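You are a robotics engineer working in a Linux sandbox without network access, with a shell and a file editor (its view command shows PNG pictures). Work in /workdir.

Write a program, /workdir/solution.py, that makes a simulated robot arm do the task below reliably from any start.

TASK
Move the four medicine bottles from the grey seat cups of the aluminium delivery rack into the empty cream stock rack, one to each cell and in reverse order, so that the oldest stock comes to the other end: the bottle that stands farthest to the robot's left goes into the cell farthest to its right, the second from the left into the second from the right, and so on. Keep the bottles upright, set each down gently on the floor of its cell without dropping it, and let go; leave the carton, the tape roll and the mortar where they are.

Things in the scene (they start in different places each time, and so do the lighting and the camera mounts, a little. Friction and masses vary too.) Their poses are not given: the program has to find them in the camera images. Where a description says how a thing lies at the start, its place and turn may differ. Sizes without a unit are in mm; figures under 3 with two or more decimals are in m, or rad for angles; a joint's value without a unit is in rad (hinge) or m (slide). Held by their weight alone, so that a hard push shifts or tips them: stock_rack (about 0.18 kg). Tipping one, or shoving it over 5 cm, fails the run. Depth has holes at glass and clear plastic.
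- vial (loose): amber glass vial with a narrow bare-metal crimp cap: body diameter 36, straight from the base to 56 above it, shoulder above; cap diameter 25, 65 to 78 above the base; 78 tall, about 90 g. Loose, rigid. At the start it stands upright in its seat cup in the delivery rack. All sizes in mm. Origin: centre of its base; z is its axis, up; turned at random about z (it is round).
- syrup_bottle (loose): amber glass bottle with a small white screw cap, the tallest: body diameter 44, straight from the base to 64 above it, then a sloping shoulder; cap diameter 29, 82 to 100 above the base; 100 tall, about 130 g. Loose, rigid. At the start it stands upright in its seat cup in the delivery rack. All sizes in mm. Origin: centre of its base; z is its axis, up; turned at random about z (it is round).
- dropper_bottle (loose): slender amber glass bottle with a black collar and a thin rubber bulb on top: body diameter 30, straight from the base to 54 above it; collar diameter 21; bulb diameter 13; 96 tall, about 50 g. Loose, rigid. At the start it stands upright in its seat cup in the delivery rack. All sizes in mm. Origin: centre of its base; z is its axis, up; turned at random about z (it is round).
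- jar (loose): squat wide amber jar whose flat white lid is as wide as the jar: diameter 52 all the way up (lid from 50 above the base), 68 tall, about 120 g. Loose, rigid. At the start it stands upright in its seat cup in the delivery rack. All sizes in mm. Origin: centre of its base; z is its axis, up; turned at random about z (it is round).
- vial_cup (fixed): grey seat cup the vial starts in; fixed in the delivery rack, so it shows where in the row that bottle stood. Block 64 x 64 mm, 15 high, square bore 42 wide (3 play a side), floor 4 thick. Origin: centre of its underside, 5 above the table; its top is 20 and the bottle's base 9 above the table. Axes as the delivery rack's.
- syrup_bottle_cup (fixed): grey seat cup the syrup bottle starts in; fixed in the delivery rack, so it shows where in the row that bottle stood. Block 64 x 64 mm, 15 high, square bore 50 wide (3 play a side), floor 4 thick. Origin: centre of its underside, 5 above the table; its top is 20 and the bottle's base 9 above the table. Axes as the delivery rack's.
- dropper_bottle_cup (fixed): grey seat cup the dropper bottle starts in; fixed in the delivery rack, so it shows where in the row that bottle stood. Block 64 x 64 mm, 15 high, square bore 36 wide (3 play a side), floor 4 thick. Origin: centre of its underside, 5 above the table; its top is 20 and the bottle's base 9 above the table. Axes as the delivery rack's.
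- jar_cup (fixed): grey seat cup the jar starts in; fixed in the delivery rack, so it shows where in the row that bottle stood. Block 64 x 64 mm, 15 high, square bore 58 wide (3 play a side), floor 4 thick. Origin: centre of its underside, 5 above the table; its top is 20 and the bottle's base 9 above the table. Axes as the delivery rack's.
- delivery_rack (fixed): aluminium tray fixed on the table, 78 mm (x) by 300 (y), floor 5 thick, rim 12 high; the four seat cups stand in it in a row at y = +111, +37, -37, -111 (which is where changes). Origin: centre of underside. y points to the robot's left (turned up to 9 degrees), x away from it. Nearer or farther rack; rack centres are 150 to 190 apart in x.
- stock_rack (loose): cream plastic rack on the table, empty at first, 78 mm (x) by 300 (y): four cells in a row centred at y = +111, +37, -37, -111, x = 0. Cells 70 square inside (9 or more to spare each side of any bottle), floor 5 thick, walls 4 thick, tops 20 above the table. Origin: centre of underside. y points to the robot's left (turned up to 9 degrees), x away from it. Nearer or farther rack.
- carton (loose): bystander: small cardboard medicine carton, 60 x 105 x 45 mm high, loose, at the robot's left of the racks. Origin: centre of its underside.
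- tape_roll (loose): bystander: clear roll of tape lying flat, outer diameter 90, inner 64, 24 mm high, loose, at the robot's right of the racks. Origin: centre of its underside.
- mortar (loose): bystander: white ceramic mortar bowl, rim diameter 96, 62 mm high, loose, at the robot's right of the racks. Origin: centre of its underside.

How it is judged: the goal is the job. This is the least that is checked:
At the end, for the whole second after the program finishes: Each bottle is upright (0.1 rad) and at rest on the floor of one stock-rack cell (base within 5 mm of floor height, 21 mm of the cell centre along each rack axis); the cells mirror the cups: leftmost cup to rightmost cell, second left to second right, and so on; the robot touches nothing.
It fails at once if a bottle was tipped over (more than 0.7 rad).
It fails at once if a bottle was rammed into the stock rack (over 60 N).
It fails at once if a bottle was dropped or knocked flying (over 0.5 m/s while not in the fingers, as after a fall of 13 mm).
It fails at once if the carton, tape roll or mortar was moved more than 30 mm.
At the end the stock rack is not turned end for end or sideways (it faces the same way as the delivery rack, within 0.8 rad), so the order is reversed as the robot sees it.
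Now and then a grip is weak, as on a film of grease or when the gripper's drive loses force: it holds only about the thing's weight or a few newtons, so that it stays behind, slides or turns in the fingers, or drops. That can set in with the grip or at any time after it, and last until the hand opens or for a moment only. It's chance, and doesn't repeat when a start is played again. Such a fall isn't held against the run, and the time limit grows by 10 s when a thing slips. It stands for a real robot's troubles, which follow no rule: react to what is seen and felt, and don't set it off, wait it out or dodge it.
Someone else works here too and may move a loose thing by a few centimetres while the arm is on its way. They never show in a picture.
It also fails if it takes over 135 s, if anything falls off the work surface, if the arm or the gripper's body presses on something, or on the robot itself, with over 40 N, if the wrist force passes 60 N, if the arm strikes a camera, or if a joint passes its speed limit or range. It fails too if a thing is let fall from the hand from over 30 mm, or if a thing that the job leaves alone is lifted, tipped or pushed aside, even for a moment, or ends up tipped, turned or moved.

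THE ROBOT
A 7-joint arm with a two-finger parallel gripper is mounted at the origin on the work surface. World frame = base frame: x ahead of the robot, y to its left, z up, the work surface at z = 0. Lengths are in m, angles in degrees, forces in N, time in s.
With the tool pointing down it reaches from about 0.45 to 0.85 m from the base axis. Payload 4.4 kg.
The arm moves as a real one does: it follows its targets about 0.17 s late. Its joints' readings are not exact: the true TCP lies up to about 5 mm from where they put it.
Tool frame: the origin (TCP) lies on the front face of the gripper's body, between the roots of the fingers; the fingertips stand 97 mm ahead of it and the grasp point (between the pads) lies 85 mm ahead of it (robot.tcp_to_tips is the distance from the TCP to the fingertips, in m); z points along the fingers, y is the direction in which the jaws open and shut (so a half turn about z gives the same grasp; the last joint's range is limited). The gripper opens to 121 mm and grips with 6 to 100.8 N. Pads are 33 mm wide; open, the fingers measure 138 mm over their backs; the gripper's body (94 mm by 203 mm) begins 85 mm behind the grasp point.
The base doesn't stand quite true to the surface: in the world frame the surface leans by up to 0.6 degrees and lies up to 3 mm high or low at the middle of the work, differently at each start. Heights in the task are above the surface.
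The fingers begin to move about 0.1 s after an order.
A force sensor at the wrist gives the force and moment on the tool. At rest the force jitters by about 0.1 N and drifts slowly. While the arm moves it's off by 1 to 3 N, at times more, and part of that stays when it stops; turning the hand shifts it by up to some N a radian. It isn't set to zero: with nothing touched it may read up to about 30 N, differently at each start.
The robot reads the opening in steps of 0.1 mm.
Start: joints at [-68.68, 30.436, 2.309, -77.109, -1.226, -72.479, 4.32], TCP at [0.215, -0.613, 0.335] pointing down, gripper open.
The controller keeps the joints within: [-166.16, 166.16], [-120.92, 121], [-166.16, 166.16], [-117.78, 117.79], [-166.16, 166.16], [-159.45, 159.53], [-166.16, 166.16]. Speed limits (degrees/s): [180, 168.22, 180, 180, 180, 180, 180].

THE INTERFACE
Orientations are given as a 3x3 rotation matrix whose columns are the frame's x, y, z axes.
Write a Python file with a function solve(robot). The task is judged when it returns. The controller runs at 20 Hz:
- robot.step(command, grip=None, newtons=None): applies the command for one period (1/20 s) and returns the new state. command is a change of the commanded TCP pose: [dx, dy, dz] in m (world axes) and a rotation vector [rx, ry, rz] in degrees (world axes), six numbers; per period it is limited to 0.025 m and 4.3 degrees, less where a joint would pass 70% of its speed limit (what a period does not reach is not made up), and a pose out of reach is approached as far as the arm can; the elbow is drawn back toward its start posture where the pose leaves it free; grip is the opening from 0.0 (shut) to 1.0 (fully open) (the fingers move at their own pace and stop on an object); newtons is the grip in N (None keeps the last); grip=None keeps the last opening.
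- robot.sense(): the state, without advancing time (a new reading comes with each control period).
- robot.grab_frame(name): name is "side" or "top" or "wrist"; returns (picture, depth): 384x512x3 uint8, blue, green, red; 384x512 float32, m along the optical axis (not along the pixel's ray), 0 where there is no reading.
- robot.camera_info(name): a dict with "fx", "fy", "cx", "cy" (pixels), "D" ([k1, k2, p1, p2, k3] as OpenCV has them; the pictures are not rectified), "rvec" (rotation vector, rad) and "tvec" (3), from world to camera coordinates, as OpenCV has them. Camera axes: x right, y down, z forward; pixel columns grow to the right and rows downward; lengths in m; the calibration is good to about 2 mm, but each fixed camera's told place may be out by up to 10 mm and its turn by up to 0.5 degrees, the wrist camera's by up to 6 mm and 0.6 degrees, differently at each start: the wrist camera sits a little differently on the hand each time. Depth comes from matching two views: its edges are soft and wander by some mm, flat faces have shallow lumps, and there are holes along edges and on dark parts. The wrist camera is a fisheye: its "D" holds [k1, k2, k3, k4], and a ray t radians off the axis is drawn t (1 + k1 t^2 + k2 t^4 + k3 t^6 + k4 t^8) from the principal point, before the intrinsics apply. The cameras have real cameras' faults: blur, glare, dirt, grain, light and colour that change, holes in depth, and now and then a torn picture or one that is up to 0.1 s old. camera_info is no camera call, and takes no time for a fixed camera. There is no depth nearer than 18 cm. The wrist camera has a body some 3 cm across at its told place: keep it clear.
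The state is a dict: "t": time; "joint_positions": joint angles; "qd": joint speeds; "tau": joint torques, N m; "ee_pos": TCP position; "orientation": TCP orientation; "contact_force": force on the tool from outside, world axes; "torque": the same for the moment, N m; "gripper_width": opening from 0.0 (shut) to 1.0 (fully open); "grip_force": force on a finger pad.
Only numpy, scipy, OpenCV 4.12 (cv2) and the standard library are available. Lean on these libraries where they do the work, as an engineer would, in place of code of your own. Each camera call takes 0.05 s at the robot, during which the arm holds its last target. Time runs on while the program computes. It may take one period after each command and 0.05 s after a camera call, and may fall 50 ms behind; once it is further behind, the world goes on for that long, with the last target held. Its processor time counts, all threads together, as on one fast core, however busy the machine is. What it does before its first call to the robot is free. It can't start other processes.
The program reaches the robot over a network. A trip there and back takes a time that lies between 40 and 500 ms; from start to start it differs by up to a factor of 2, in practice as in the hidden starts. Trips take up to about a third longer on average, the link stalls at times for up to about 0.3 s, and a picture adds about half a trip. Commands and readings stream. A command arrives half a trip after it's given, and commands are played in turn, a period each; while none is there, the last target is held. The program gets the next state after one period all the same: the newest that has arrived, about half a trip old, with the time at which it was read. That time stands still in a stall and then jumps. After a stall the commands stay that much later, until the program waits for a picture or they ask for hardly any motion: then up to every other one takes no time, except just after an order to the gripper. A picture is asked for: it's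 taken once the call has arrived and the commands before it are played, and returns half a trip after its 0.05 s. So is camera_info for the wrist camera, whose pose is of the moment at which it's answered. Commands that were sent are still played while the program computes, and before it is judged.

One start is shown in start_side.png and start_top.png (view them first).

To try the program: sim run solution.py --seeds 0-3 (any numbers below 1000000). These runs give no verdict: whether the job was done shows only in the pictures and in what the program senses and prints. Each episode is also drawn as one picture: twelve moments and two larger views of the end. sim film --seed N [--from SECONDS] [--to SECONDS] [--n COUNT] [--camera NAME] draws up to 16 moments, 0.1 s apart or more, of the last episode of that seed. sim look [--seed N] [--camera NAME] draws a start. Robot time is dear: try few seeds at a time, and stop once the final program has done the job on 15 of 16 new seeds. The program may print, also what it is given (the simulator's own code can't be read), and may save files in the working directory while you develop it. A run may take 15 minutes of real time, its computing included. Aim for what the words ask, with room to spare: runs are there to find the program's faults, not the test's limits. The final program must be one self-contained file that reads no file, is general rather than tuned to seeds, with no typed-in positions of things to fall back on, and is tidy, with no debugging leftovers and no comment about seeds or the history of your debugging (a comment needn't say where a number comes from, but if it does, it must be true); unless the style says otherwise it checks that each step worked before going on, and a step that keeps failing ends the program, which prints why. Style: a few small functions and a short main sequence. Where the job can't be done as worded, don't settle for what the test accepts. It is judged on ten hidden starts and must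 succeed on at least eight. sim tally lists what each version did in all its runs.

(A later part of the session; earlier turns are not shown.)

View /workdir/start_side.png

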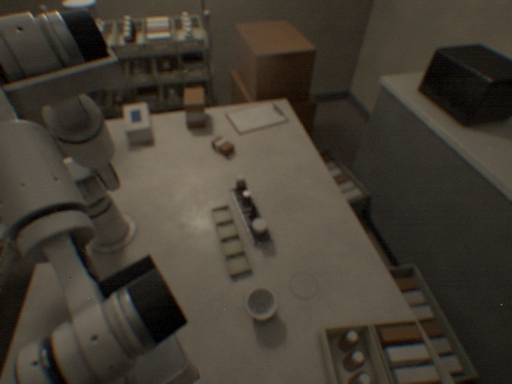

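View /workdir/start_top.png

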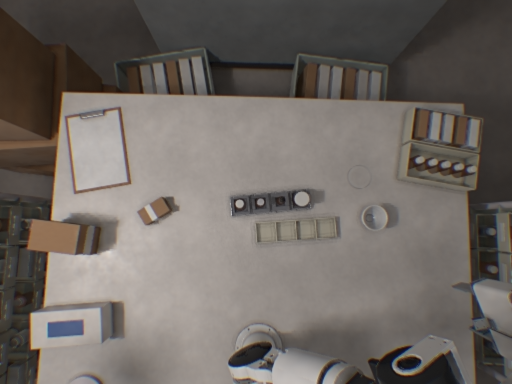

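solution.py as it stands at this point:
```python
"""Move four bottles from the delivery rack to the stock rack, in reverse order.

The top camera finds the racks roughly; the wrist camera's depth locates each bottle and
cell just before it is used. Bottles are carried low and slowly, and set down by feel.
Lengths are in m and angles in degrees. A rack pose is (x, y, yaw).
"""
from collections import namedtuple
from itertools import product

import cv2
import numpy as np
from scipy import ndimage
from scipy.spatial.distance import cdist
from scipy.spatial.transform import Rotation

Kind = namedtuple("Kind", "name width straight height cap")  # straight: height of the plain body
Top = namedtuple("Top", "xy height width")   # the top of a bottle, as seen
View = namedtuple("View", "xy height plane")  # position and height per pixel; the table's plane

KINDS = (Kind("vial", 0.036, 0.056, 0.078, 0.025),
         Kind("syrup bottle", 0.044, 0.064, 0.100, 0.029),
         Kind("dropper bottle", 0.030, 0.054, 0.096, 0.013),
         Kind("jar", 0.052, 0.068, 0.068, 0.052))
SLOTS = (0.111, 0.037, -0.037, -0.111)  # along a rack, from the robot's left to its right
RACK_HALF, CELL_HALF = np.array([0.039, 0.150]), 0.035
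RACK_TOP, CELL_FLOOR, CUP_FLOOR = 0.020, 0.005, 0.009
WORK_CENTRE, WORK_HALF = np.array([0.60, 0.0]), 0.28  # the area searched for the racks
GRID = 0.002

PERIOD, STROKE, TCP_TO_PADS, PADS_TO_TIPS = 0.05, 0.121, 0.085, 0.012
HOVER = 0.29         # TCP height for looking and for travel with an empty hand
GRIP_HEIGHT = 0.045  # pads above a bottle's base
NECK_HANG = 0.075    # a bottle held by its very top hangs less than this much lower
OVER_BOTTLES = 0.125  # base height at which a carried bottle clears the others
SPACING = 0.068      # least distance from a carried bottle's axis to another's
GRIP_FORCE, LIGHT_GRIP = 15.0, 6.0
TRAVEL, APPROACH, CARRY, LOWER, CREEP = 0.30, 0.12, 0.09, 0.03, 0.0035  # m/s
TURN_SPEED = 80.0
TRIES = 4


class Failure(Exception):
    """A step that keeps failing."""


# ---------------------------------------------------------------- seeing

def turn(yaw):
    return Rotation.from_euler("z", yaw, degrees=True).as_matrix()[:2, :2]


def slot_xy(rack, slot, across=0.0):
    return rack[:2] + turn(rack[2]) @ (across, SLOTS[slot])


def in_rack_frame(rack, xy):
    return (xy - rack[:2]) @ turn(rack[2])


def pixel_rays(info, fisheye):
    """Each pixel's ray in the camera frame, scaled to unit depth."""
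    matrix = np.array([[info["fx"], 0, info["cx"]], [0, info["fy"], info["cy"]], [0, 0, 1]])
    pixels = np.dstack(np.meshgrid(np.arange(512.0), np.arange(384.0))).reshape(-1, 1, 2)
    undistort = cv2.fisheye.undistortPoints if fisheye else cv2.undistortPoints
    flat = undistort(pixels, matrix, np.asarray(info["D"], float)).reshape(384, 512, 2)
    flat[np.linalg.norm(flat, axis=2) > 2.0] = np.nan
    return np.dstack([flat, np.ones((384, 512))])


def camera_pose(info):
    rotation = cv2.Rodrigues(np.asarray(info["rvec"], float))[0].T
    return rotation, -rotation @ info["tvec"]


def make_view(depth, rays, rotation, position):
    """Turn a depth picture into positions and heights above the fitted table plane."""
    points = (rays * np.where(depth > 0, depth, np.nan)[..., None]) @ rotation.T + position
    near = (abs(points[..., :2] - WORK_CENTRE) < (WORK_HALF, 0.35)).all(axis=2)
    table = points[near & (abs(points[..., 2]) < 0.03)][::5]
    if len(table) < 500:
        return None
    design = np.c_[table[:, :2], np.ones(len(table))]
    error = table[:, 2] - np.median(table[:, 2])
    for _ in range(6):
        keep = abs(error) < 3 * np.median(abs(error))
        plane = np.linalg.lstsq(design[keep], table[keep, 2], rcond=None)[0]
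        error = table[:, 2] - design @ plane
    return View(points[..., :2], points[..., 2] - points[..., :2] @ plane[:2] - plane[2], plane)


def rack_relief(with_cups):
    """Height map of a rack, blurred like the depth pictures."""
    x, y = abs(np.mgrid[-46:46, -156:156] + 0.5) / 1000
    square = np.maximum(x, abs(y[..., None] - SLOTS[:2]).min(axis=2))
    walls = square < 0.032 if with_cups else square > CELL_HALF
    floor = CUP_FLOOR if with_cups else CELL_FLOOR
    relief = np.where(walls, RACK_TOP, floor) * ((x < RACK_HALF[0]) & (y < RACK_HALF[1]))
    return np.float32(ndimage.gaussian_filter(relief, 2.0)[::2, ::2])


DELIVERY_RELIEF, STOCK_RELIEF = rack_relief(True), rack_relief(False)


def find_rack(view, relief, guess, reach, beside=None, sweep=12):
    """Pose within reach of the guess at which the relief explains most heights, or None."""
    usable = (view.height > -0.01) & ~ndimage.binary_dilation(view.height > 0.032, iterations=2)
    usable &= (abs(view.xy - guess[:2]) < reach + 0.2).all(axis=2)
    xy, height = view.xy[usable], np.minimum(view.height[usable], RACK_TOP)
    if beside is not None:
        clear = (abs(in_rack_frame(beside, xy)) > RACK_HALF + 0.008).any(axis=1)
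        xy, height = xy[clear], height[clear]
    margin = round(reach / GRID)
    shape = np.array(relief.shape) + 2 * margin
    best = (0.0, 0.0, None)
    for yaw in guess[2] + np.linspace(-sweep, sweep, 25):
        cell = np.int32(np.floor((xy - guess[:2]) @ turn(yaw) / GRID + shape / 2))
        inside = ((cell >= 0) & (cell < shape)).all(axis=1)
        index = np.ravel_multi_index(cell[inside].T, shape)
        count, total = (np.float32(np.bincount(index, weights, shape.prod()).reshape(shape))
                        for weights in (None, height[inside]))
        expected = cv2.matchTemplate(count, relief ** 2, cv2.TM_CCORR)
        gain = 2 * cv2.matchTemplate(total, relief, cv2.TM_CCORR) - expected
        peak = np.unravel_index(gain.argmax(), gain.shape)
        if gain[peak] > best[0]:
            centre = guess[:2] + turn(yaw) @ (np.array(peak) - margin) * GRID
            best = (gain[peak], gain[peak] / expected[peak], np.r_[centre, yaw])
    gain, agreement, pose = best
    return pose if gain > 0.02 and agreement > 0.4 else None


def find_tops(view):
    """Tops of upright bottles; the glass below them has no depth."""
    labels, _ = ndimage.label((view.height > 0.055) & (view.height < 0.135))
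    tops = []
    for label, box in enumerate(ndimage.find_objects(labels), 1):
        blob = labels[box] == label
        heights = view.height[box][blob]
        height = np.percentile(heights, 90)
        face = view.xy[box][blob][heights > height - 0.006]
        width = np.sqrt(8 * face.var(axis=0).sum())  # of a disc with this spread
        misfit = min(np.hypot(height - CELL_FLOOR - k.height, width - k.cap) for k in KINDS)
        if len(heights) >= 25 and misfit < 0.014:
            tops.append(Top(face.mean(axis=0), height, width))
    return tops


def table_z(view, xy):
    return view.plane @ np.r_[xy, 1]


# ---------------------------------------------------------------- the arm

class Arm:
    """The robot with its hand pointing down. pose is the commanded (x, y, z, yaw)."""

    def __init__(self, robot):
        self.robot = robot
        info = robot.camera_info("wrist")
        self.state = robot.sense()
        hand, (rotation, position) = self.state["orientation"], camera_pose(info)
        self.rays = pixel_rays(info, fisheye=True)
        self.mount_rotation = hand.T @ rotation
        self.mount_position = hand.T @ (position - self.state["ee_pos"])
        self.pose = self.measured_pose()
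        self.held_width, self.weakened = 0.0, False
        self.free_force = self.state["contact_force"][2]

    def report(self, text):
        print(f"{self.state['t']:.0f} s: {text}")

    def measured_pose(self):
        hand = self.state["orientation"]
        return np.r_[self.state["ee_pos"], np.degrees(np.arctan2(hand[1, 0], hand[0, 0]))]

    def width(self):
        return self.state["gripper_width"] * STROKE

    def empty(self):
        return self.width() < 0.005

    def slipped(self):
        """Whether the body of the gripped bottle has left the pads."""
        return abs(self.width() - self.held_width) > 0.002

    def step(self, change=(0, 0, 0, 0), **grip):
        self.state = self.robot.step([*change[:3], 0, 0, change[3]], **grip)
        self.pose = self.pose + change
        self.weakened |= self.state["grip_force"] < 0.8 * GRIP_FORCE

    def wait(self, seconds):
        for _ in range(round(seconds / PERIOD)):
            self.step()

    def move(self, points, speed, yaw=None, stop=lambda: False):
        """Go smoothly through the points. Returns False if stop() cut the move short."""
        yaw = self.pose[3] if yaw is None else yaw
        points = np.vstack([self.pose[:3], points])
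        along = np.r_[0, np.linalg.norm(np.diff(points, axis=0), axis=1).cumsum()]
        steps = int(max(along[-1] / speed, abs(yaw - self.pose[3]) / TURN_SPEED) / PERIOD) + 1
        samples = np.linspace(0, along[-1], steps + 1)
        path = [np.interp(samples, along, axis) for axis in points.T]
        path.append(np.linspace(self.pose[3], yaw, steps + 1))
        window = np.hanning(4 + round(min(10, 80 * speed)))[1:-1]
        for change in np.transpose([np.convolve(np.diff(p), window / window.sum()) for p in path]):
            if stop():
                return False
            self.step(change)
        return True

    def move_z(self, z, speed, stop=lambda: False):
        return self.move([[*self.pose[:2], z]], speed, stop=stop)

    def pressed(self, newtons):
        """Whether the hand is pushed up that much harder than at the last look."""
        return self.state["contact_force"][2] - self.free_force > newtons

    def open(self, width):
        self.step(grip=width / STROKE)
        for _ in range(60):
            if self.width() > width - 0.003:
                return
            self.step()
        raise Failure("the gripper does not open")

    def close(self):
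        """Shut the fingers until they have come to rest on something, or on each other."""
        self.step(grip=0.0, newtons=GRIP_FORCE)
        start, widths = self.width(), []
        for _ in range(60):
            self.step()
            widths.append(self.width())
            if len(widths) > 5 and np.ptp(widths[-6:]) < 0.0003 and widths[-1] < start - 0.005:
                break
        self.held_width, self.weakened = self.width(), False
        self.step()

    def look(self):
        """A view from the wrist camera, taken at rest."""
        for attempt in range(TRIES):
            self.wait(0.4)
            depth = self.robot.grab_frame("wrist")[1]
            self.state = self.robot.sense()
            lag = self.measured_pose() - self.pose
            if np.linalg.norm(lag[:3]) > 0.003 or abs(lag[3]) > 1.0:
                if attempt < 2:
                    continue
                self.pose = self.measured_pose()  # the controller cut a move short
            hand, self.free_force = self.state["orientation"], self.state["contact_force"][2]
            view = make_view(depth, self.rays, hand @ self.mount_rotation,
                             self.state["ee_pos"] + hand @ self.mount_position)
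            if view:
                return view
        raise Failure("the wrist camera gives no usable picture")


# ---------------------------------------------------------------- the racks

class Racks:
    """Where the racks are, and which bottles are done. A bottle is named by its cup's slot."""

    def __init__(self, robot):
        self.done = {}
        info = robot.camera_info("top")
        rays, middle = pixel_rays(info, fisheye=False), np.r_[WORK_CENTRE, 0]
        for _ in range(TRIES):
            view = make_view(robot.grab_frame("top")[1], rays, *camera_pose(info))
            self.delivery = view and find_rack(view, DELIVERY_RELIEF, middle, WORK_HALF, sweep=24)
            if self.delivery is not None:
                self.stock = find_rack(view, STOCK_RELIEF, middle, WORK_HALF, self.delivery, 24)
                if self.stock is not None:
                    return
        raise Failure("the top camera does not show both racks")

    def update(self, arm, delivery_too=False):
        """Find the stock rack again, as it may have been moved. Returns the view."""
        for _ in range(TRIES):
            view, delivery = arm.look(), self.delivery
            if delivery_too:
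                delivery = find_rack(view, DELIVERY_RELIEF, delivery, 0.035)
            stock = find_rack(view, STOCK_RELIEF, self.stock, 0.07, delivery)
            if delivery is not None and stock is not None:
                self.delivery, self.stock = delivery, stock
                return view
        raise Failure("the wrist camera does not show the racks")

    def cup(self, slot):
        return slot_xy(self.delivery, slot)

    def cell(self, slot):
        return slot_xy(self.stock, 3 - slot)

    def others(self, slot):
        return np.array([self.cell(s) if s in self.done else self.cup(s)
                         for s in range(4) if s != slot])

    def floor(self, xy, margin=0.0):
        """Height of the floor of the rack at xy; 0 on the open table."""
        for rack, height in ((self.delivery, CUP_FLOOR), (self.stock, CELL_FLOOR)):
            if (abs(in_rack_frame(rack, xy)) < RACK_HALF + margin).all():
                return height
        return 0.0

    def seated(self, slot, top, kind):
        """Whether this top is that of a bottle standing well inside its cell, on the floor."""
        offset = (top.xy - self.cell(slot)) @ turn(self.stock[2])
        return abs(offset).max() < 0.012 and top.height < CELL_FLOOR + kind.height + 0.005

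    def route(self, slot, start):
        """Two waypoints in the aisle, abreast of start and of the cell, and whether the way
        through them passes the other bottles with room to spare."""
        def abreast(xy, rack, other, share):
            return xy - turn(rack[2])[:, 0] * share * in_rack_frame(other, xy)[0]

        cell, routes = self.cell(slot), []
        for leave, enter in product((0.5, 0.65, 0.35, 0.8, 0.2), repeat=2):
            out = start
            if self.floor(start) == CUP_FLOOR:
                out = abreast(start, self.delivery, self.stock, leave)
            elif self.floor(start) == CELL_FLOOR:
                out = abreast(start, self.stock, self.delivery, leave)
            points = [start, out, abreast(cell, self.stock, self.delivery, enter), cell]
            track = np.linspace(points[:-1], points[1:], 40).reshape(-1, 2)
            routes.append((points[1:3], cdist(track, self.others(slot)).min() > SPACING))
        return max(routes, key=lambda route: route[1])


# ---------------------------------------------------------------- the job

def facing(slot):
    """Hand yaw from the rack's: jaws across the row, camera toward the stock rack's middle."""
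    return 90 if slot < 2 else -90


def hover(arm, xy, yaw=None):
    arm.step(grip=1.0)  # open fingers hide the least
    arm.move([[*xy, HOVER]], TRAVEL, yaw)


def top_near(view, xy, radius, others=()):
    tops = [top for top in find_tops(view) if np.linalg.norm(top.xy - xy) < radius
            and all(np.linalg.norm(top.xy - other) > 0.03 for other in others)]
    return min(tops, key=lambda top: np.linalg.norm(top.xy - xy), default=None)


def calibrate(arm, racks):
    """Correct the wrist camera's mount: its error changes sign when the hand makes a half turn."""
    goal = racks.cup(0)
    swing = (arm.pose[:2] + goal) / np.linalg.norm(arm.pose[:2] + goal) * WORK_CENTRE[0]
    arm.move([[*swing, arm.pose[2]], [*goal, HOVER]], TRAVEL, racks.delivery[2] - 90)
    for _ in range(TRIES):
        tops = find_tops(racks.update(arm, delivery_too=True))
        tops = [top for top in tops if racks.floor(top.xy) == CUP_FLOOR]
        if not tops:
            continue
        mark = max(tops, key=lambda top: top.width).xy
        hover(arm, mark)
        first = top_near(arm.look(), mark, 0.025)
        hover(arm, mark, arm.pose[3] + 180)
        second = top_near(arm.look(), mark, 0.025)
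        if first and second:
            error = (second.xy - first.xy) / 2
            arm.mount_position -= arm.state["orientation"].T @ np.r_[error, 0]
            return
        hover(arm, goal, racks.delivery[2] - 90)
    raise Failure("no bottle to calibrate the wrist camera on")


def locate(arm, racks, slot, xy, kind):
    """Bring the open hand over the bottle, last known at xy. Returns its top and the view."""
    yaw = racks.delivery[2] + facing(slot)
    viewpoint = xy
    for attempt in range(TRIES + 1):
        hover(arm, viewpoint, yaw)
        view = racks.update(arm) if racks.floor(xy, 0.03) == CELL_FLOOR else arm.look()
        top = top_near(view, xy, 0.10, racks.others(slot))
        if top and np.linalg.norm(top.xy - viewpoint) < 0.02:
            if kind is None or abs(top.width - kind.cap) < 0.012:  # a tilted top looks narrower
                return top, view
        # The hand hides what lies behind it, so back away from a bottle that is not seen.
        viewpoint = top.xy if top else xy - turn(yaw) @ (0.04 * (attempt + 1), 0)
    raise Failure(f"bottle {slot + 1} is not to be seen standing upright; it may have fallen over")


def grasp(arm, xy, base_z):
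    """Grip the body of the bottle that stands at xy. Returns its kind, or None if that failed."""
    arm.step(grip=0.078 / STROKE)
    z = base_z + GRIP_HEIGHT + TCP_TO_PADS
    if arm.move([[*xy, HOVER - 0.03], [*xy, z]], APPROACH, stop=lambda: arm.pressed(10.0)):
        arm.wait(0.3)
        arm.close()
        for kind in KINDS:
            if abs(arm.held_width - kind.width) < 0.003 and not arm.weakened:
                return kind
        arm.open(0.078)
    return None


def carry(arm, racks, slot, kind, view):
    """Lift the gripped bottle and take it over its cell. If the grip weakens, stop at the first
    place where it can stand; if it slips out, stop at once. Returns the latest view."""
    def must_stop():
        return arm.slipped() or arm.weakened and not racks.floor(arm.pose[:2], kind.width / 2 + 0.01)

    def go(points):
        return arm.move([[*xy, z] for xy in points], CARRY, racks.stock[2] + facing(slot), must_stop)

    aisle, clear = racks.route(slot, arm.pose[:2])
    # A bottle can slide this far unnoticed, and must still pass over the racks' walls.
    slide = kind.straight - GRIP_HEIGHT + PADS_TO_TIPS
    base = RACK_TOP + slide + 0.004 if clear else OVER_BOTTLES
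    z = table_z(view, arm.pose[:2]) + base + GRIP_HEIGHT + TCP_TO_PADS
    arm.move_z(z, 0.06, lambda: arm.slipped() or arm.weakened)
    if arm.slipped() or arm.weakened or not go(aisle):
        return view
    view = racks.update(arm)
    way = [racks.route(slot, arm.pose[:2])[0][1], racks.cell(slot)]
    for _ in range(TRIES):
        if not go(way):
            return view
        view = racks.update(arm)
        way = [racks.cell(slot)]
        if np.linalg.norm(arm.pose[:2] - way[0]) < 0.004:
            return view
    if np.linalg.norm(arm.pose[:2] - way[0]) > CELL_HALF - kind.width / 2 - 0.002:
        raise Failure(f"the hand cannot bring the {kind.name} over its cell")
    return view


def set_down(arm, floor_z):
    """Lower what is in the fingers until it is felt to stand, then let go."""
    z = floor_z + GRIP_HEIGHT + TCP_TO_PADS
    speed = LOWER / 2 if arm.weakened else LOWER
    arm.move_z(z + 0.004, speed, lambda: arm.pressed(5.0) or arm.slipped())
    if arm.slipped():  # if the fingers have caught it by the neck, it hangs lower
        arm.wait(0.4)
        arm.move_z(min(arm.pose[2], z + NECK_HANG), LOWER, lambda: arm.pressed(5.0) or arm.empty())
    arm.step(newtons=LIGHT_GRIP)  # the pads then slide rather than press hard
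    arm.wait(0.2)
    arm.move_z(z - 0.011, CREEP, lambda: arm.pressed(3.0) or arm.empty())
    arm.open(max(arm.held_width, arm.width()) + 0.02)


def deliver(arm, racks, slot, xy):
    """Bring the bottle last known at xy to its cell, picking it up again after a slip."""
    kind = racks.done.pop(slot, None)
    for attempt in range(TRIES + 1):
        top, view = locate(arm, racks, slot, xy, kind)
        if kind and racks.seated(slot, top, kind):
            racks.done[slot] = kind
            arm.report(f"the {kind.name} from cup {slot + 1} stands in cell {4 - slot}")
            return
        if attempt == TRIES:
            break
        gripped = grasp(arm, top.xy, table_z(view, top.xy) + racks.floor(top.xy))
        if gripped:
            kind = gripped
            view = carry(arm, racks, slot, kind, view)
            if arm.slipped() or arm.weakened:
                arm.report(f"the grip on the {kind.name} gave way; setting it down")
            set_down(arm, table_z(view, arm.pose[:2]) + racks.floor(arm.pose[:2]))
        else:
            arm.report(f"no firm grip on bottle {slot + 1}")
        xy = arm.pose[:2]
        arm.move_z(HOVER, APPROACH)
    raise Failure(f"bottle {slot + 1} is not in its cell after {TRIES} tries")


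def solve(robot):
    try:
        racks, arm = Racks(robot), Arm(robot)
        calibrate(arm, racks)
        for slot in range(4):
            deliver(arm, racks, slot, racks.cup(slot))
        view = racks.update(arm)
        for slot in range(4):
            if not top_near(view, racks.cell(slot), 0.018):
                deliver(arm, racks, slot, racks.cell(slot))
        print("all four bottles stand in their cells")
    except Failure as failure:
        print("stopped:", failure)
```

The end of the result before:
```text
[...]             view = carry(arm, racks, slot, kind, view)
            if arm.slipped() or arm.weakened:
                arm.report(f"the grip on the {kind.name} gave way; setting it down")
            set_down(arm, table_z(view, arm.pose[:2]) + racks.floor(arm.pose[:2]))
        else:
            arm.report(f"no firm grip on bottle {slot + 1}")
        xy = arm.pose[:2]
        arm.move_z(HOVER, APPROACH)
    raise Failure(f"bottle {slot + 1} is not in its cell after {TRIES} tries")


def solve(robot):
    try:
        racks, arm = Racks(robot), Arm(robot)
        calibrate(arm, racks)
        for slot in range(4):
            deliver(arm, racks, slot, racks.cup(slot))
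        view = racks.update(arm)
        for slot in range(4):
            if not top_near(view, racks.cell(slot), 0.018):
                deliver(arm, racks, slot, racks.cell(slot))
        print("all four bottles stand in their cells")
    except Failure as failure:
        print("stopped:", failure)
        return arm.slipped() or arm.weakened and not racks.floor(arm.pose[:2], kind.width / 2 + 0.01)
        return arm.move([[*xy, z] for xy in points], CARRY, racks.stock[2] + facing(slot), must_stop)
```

```bash
cd /workdir; python3 - <<'E'
s=open('solution.py').read()
def rep(a,b):
    global s
    assert s.count(a)==1,a
    s=s.replace(a,b)
rep('''def slot_xy(rack, slot, across=0.0):
    return rack[:2] + turn(rack[2]) @ (across, SLOTS[slot])''','''def slot_xy(rack, slot):
    return rack[:2] + turn(rack[2]) @ (0, SLOTS[slot])''')
rep('''        cell, routes = self.cell(slot), []
''','''        cell, others, routes = self.cell(slot), self.others(slot), []
        # A bottle that is already close by need only be kept from coming closer.
        room = np.minimum(SPACING, np.linalg.norm(others - start, axis=1) - 0.002)
''')
rep("cdist(track, self.others(slot)).min() > SPACING))","(cdist(track, others) > room).all()))")
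rep('''np.r_[error, 0]
''','''np.r_[error, 0]
            racks.delivery[:2] += error
            racks.stock[:2] += error
''')
rep('''        return arm.slipped() or arm.weakened and not racks.floor(arm.pose[:2], kind.width / 2 + 0.01)
''','''        over_table = not racks.floor(arm.pose[:2], margin=kind.width / 2 + 0.01)
        return arm.slipped() or (arm.weakened and over_table)
''')
rep('''        return arm.move([[*xy, z] for xy in points], CARRY, racks.stock[2] + facing(slot), must_stop)
''','''        yaw = racks.stock[2] + facing(slot)
        return arm.move([[*xy, z] for xy in points], CARRY, yaw, must_stop)
''')
a=s.index("HOVER = 0.29"); b=s.index("GRIP_FORCE, LIGHT")
s=s[:a]+'''HOVER = 0.29          # TCP height for looking and for travel with an empty hand
GRIP_HEIGHT = 0.045   # pads above a bottle's base
NECK_HANG = 0.075     # a bottle held by its very top hangs less than this much lower
OVER_BOTTLES = 0.125  # base height at which a carried bottle clears the others
SPACING = 0.068       # least distance from a carried bottle's axis to another's
'''+s[b:]
rep("TURN_SPEED = 80.0","TURN_SPEED = 80.0     # degrees/s")
open('solution.py','w').write(s)
E
sim run solution.py --seeds 100-107
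```

```text
seed 100: ran (97.72 s, 1.78 s of it while the program computed)
  peaks (forces smoothed over 0.04 s; joint_speed as a share of its limit): {'wrist_N': 10.76, 'joint_speed': 0.42}
  printed:
    28 s: the dropper bottle from cup 1 stands in cell 4
    45 s: the vial from cup 2 stands in cell 3
    52 s: no firm grip on bottle 3
    74 s: the syrup bottle from cup 3 stands in cell 2
    96 s: the jar from cup 4 stands in cell 1
    all four bottles stand in their cells
seed 101: ran (86.88 s, 1.59 s of it while the program computed)
  peaks (forces smoothed over 0.04 s; joint_speed as a share of its limit): {'wrist_N': 13.42, 'joint_speed': 0.43}
  printed:
    30 s: the jar from cup 1 stands in cell 4
    48 s: the syrup bottle from cup 2 stands in cell 3
    66 s: the dropper bottle from cup 3 stands in cell 2
    85 s: the vial from cup 4 stands in cell 1
    all four bottles stand in their cells
seed 102: ran (91.95 s, 1.79 s of it while the program computed)
  peaks (forces smoothed over 0.04 s; joint_speed as a share of its limit): {'wrist_N': 8.71, 'joint_speed': 0.42}; upsets: ['stock_rack was moved 26 mm at 3.4 s']
  printed:
    29 s: the vial from cup 1 stands in cell 4
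    35 s: no firm grip on bottle 2
    53 s: the syrup bottle from cup 2 stands in cell 3
    72 s: the jar from cup 3 stands in cell 2
    90 s: the dropper bottle from cup 4 stands in cell 1
    all four bottles stand in their cells
seed 103: ran (100.87 s, 1.8 s of it while the program computed)
  peaks (forces smoothed over 0.04 s; joint_speed as a share of its limit): {'wrist_N': 11.6, 'joint_speed': 0.43}; upsets: ['stock_rack was moved 18 mm at 2.9 s']
  printed:
    14 s: no firm grip on bottle 1
    35 s: the vial from cup 1 stands in cell 4
    55 s: the jar from cup 2 stands in cell 3
    78 s: the syrup bottle from cup 3 stands in cell 2
    99 s: the dropper bottle from cup 4 stands in cell 1
    all four bottles stand in their cells
seed 104: ran (88.26 s, 1.88 s of it while the program computed)
  peaks (forces smoothed over 0.04 s; joint_speed as a share of its limit): {'wrist_N': 12.35, 'joint_speed': 0.42}
  printed:
    30 s: the syrup bottle from cup 1 stands in cell 4
    47 s: the vial from cup 2 stands in cell 3
    66 s: the dropper bottle from cup 3 stands in cell 2
    86 s: the jar from cup 4 stands in cell 1
    all four bottles stand in their cells
seed 105: ran (95.22 s, 1.97 s of it while the program computed)
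  peaks (forces smoothed over 0.04 s; joint_speed as a share of its limit): {'wrist_N': 13.62, 'joint_speed': 0.43}; upsets: ['stock_rack was moved 29 mm at 17.9 s']
  printed:
    32 s: the jar from cup 1 stands in cell 4
    53 s: the vial from cup 2 stands in cell 3
    73 s: the dropper bottle from cup 3 stands in cell 2
    93 s: the syrup bottle from cup 4 stands in cell 1
    all four bottles stand in their cells
seed 106: ran (86.53 s, 1.79 s of it while the program computed)
  peaks (forces smoothed over 0.04 s; joint_speed as a share of its limit): {'wrist_N': 11.34, 'joint_speed': 0.43}
  printed:
    29 s: the syrup bottle from cup 1 stands in cell 4
    47 s: the vial from cup 2 stands in cell 3
    66 s: the jar from cup 3 stands in cell 2
    84 s: the dropper bottle from cup 4 stands in cell 1
    all four bottles stand in their cells
seed 107: ran (84.54 s, 1.69 s of it while the program computed)
  peaks (forces smoothed over 0.04 s; joint_speed as a share of its limit): {'wrist_N': 24.63, 'joint_speed': 0.42}
  printed:
    29 s: the dropper bottle from cup 1 stands in cell 4
    45 s: the jar from cup 2 stands in cell 3
    64 s: the syrup bottle from cup 3 stands in cell 2
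    82 s: the vial from cup 4 stands in cell 1
    all four bottles stand in their cells
seed 100 drawn, picture: /workdir/pics/film_30_100.png
seed 101 drawn, picture: /workdir/pics/film_30_101.png
seed 102 drawn, picture: /workdir/pics/film_30_102.png
seed 103 drawn, picture: /workdir/pics/film_30_103.png
seed 104 drawn, picture: /workdir/pics/film_30_104.png
seed 105 drawn, picture: /workdir/pics/film_30_105.png
seed 106 drawn, picture: /workdir/pics/film_30_106.png
seed 107 drawn, picture: /workdir/pics/film_30_107.png
8 run
```

```bash
cd /workdir; sim run solution.py --seeds 108-115; python3 - <<'E'
import cv2,glob,numpy as np
T=[]
for s in range(100,116):
    im=cv2.imread(glob.glob(f'pics/film_*_{s}.png')[-1])
    a=cv2.resize(im[675:,:600][95:265,215:385],(400,400),interpolation=cv2.INTER_CUBIC)
    cv2.putText(a,str(s),(5,25),0,.8,(0,255,255),2); T.append(a)
cv2.imwrite('pics/ends.png',np.vstack([np.hstack(T[i:i+4]) for i in range(0,16,4)]))
E
sim tally
```

View /workdir/pics/ends.png

```text
seed 108: ran (93.74 s, 1.82 s of it while the program computed)
  peaks (forces smoothed over 0.04 s; joint_speed as a share of its limit): {'wrist_N': 7.57, 'joint_speed': 0.45}; upsets: ['stock_rack was moved 27 mm at 16.8 s']
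  printed:
    30 s: the vial from cup 1 stands in cell 4
    51 s: the jar from cup 2 stands in cell 3
    71 s: the dropper bottle from cup 3 stands in cell 2
    92 s: the syrup bottle from cup 4 stands in cell 1
    all four bottles stand in their cells
seed 109: ran (89.72 s, 1.79 s of it while the program computed)
  peaks (forces smoothed over 0.04 s; joint_speed as a share of its limit): {'wrist_N': 12.9, 'joint_speed': 0.41}
  printed:
    28 s: the dropper bottle from cup 1 stands in cell 4
    46 s: the syrup bottle from cup 2 stands in cell 3
    66 s: the vial from cup 3 stands in cell 2
    88 s: the jar from cup 4 stands in cell 1
    all four bottles stand in their cells
seed 110: ran (88.2 s, 1.96 s of it while the program computed)
  peaks (forces smoothed over 0.04 s; joint_speed as a share of its limit): {'wrist_N': 10.86, 'joint_speed': 0.43}
  printed:
    29 s: the vial from cup 1 stands in cell 4
    47 s: the syrup bottle from cup 2 stands in cell 3
    68 s: the dropper bottle from cup 3 stands in cell 2
    86 s: the jar from cup 4 stands in cell 1
    all four bottles stand in their cells
seed 111: ran (106.84 s, 1.9 s of it while the program computed)
  peaks (forces smoothed over 0.04 s; joint_speed as a share of its limit): {'wrist_N': 10.65, 'joint_speed': 0.42}
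  printed:
    15 s: the grip on the dropper bottle gave way; setting it down
    25 s: no firm grip on bottle 1
    48 s: the dropper bottle from cup 1 stands in cell 4
    66 s: the syrup bottle from cup 2 stands in cell 3
    86 s: the jar from cup 3 stands in cell 2
    105 s: the vial from cup 4 stands in cell 1
    all four bottles stand in their cells
seed 112: ran (88.99 s, 1.84 s of it while the program computed)
  peaks (forces smoothed over 0.04 s; joint_speed as a share of its limit): {'wrist_N': 7.89, 'joint_speed': 0.42}
  printed:
    29 s: the dropper bottle from cup 1 stands in cell 4
    47 s: the jar from cup 2 stands in cell 3
    67 s: the vial from cup 3 stands in cell 2
    87 s: the syrup bottle from cup 4 stands in cell 1
    all four bottles stand in their cells
seed 113: ran (89.47 s, 1.73 s of it while the program computed)
  peaks (forces smoothed over 0.04 s; joint_speed as a share of its limit): {'wrist_N': 7.69, 'joint_speed': 0.42}
  printed:
    27 s: the syrup bottle from cup 1 stands in cell 4
    44 s: the dropper bottle from cup 2 stands in cell 3
    66 s: the jar from cup 3 stands in cell 2
    87 s: the vial from cup 4 stands in cell 1
    all four bottles stand in their cells
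seed 114: ran (84.88 s, 1.55 s of it while the program computed)
  peaks (forces smoothed over 0.04 s; joint_speed as a share of its limit): {'wrist_N': 9.28, 'joint_speed': 0.43}
  printed:
    29 s: the dropper bottle from cup 1 stands in cell 4
    47 s: the syrup bottle from cup 2 stands in cell 3
    65 s: the jar from cup 3 stands in cell 2
    83 s: the vial from cup 4 stands in cell 1
    all four bottles stand in their cells
seed 115: ran (87.52 s, 1.74 s of it while the program computed)
  peaks (forces smoothed over 0.04 s; joint_speed as a share of its limit): {'wrist_N': 13.7, 'joint_speed': 0.42}
  printed:
    27 s: the jar from cup 1 stands in cell 4
    44 s: the syrup bottle from cup 2 stands in cell 3
    65 s: the vial from cup 3 stands in cell 2
    85 s: the dropper bottle from cup 4 stands in cell 1
    all four bottles stand in their cells
seed 108 drawn, picture: /workdir/pics/film_38_108.png
seed 109 drawn, picture: /workdir/pics/film_38_109.png
seed 110 drawn, picture: /workdir/pics/film_38_110.png
seed 111 drawn, picture: /workdir/pics/film_38_111.png
seed 112 drawn, picture: /workdir/pics/film_38_112.png
seed 113 drawn, picture: /workdir/pics/film_38_113.png
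seed 114 drawn, picture: /workdir/pics/film_38_114.png
seed 115 drawn, picture: /workdir/pics/film_38_115.png
8 run
version 1, dev/probe.py: 1 runs, on seeds 0; peak wrist force 1 N, highest fall 0 mm, largest shift of a thing to be left alone 0 mm
version 2, dev/rec.py: 16 runs, on seeds 1-14; peak wrist force 32 N, highest fall 0 mm, largest shift of a thing to be left alone 0 mm
version 3, dev/inj.py: 3 runs, on seeds 7-9; peak wrist force 62 N, highest fall 32 mm, largest shift of a thing to be left alone 0 mm
version 4, dev/inj.py: 2 runs, on seeds 10-11; peak wrist force 13 N, highest fall 81 mm, largest shift of a thing to be left alone 0 mm
version 5, solution.py as it stands: 16 runs, on seeds 100-115; peak wrist force 25 N, highest fall 0 mm, largest shift of a thing to be left alone 0 mm
```

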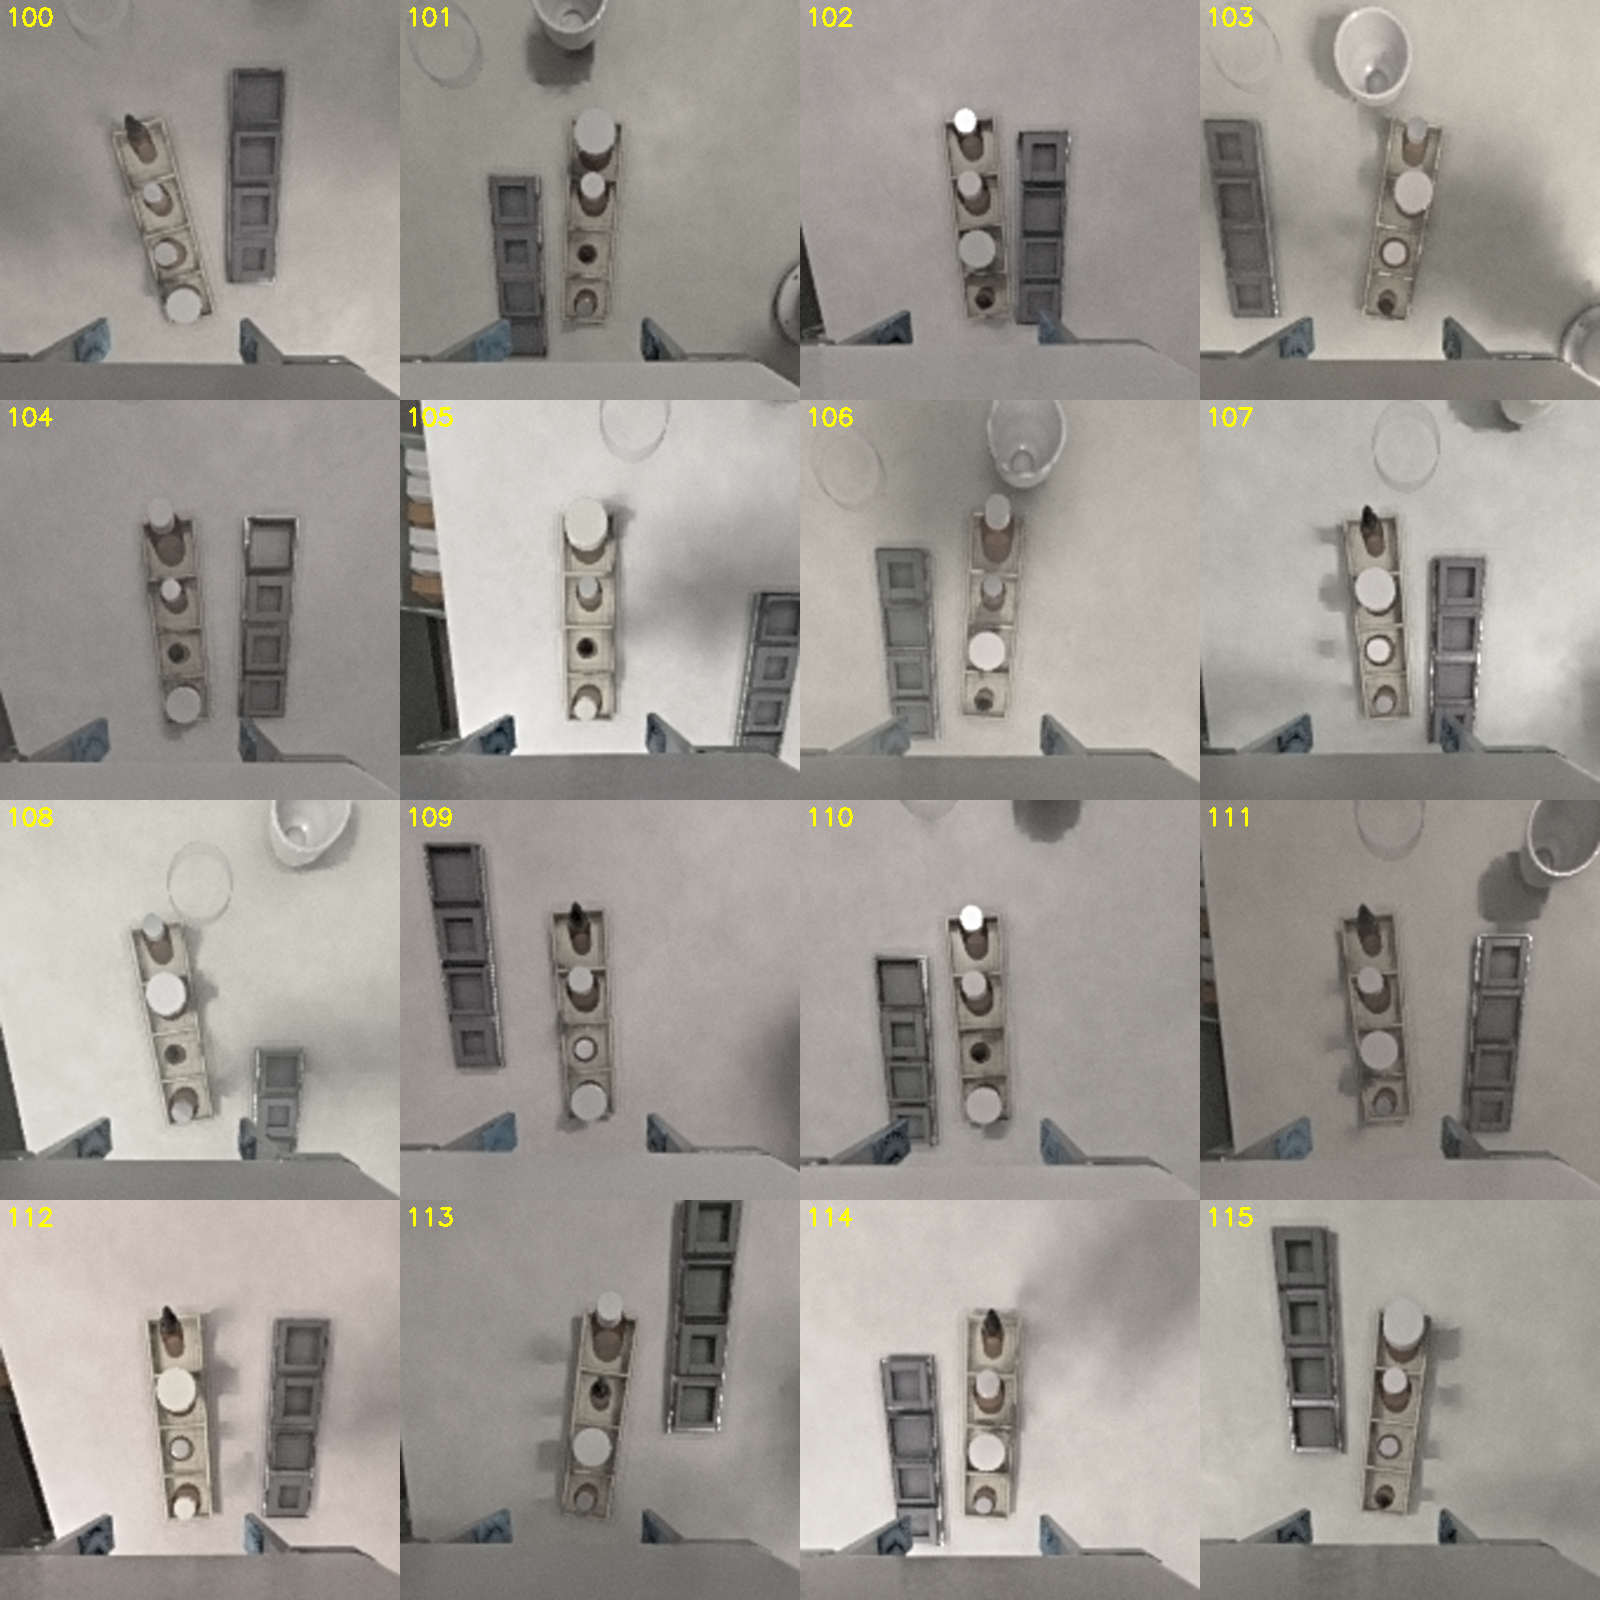

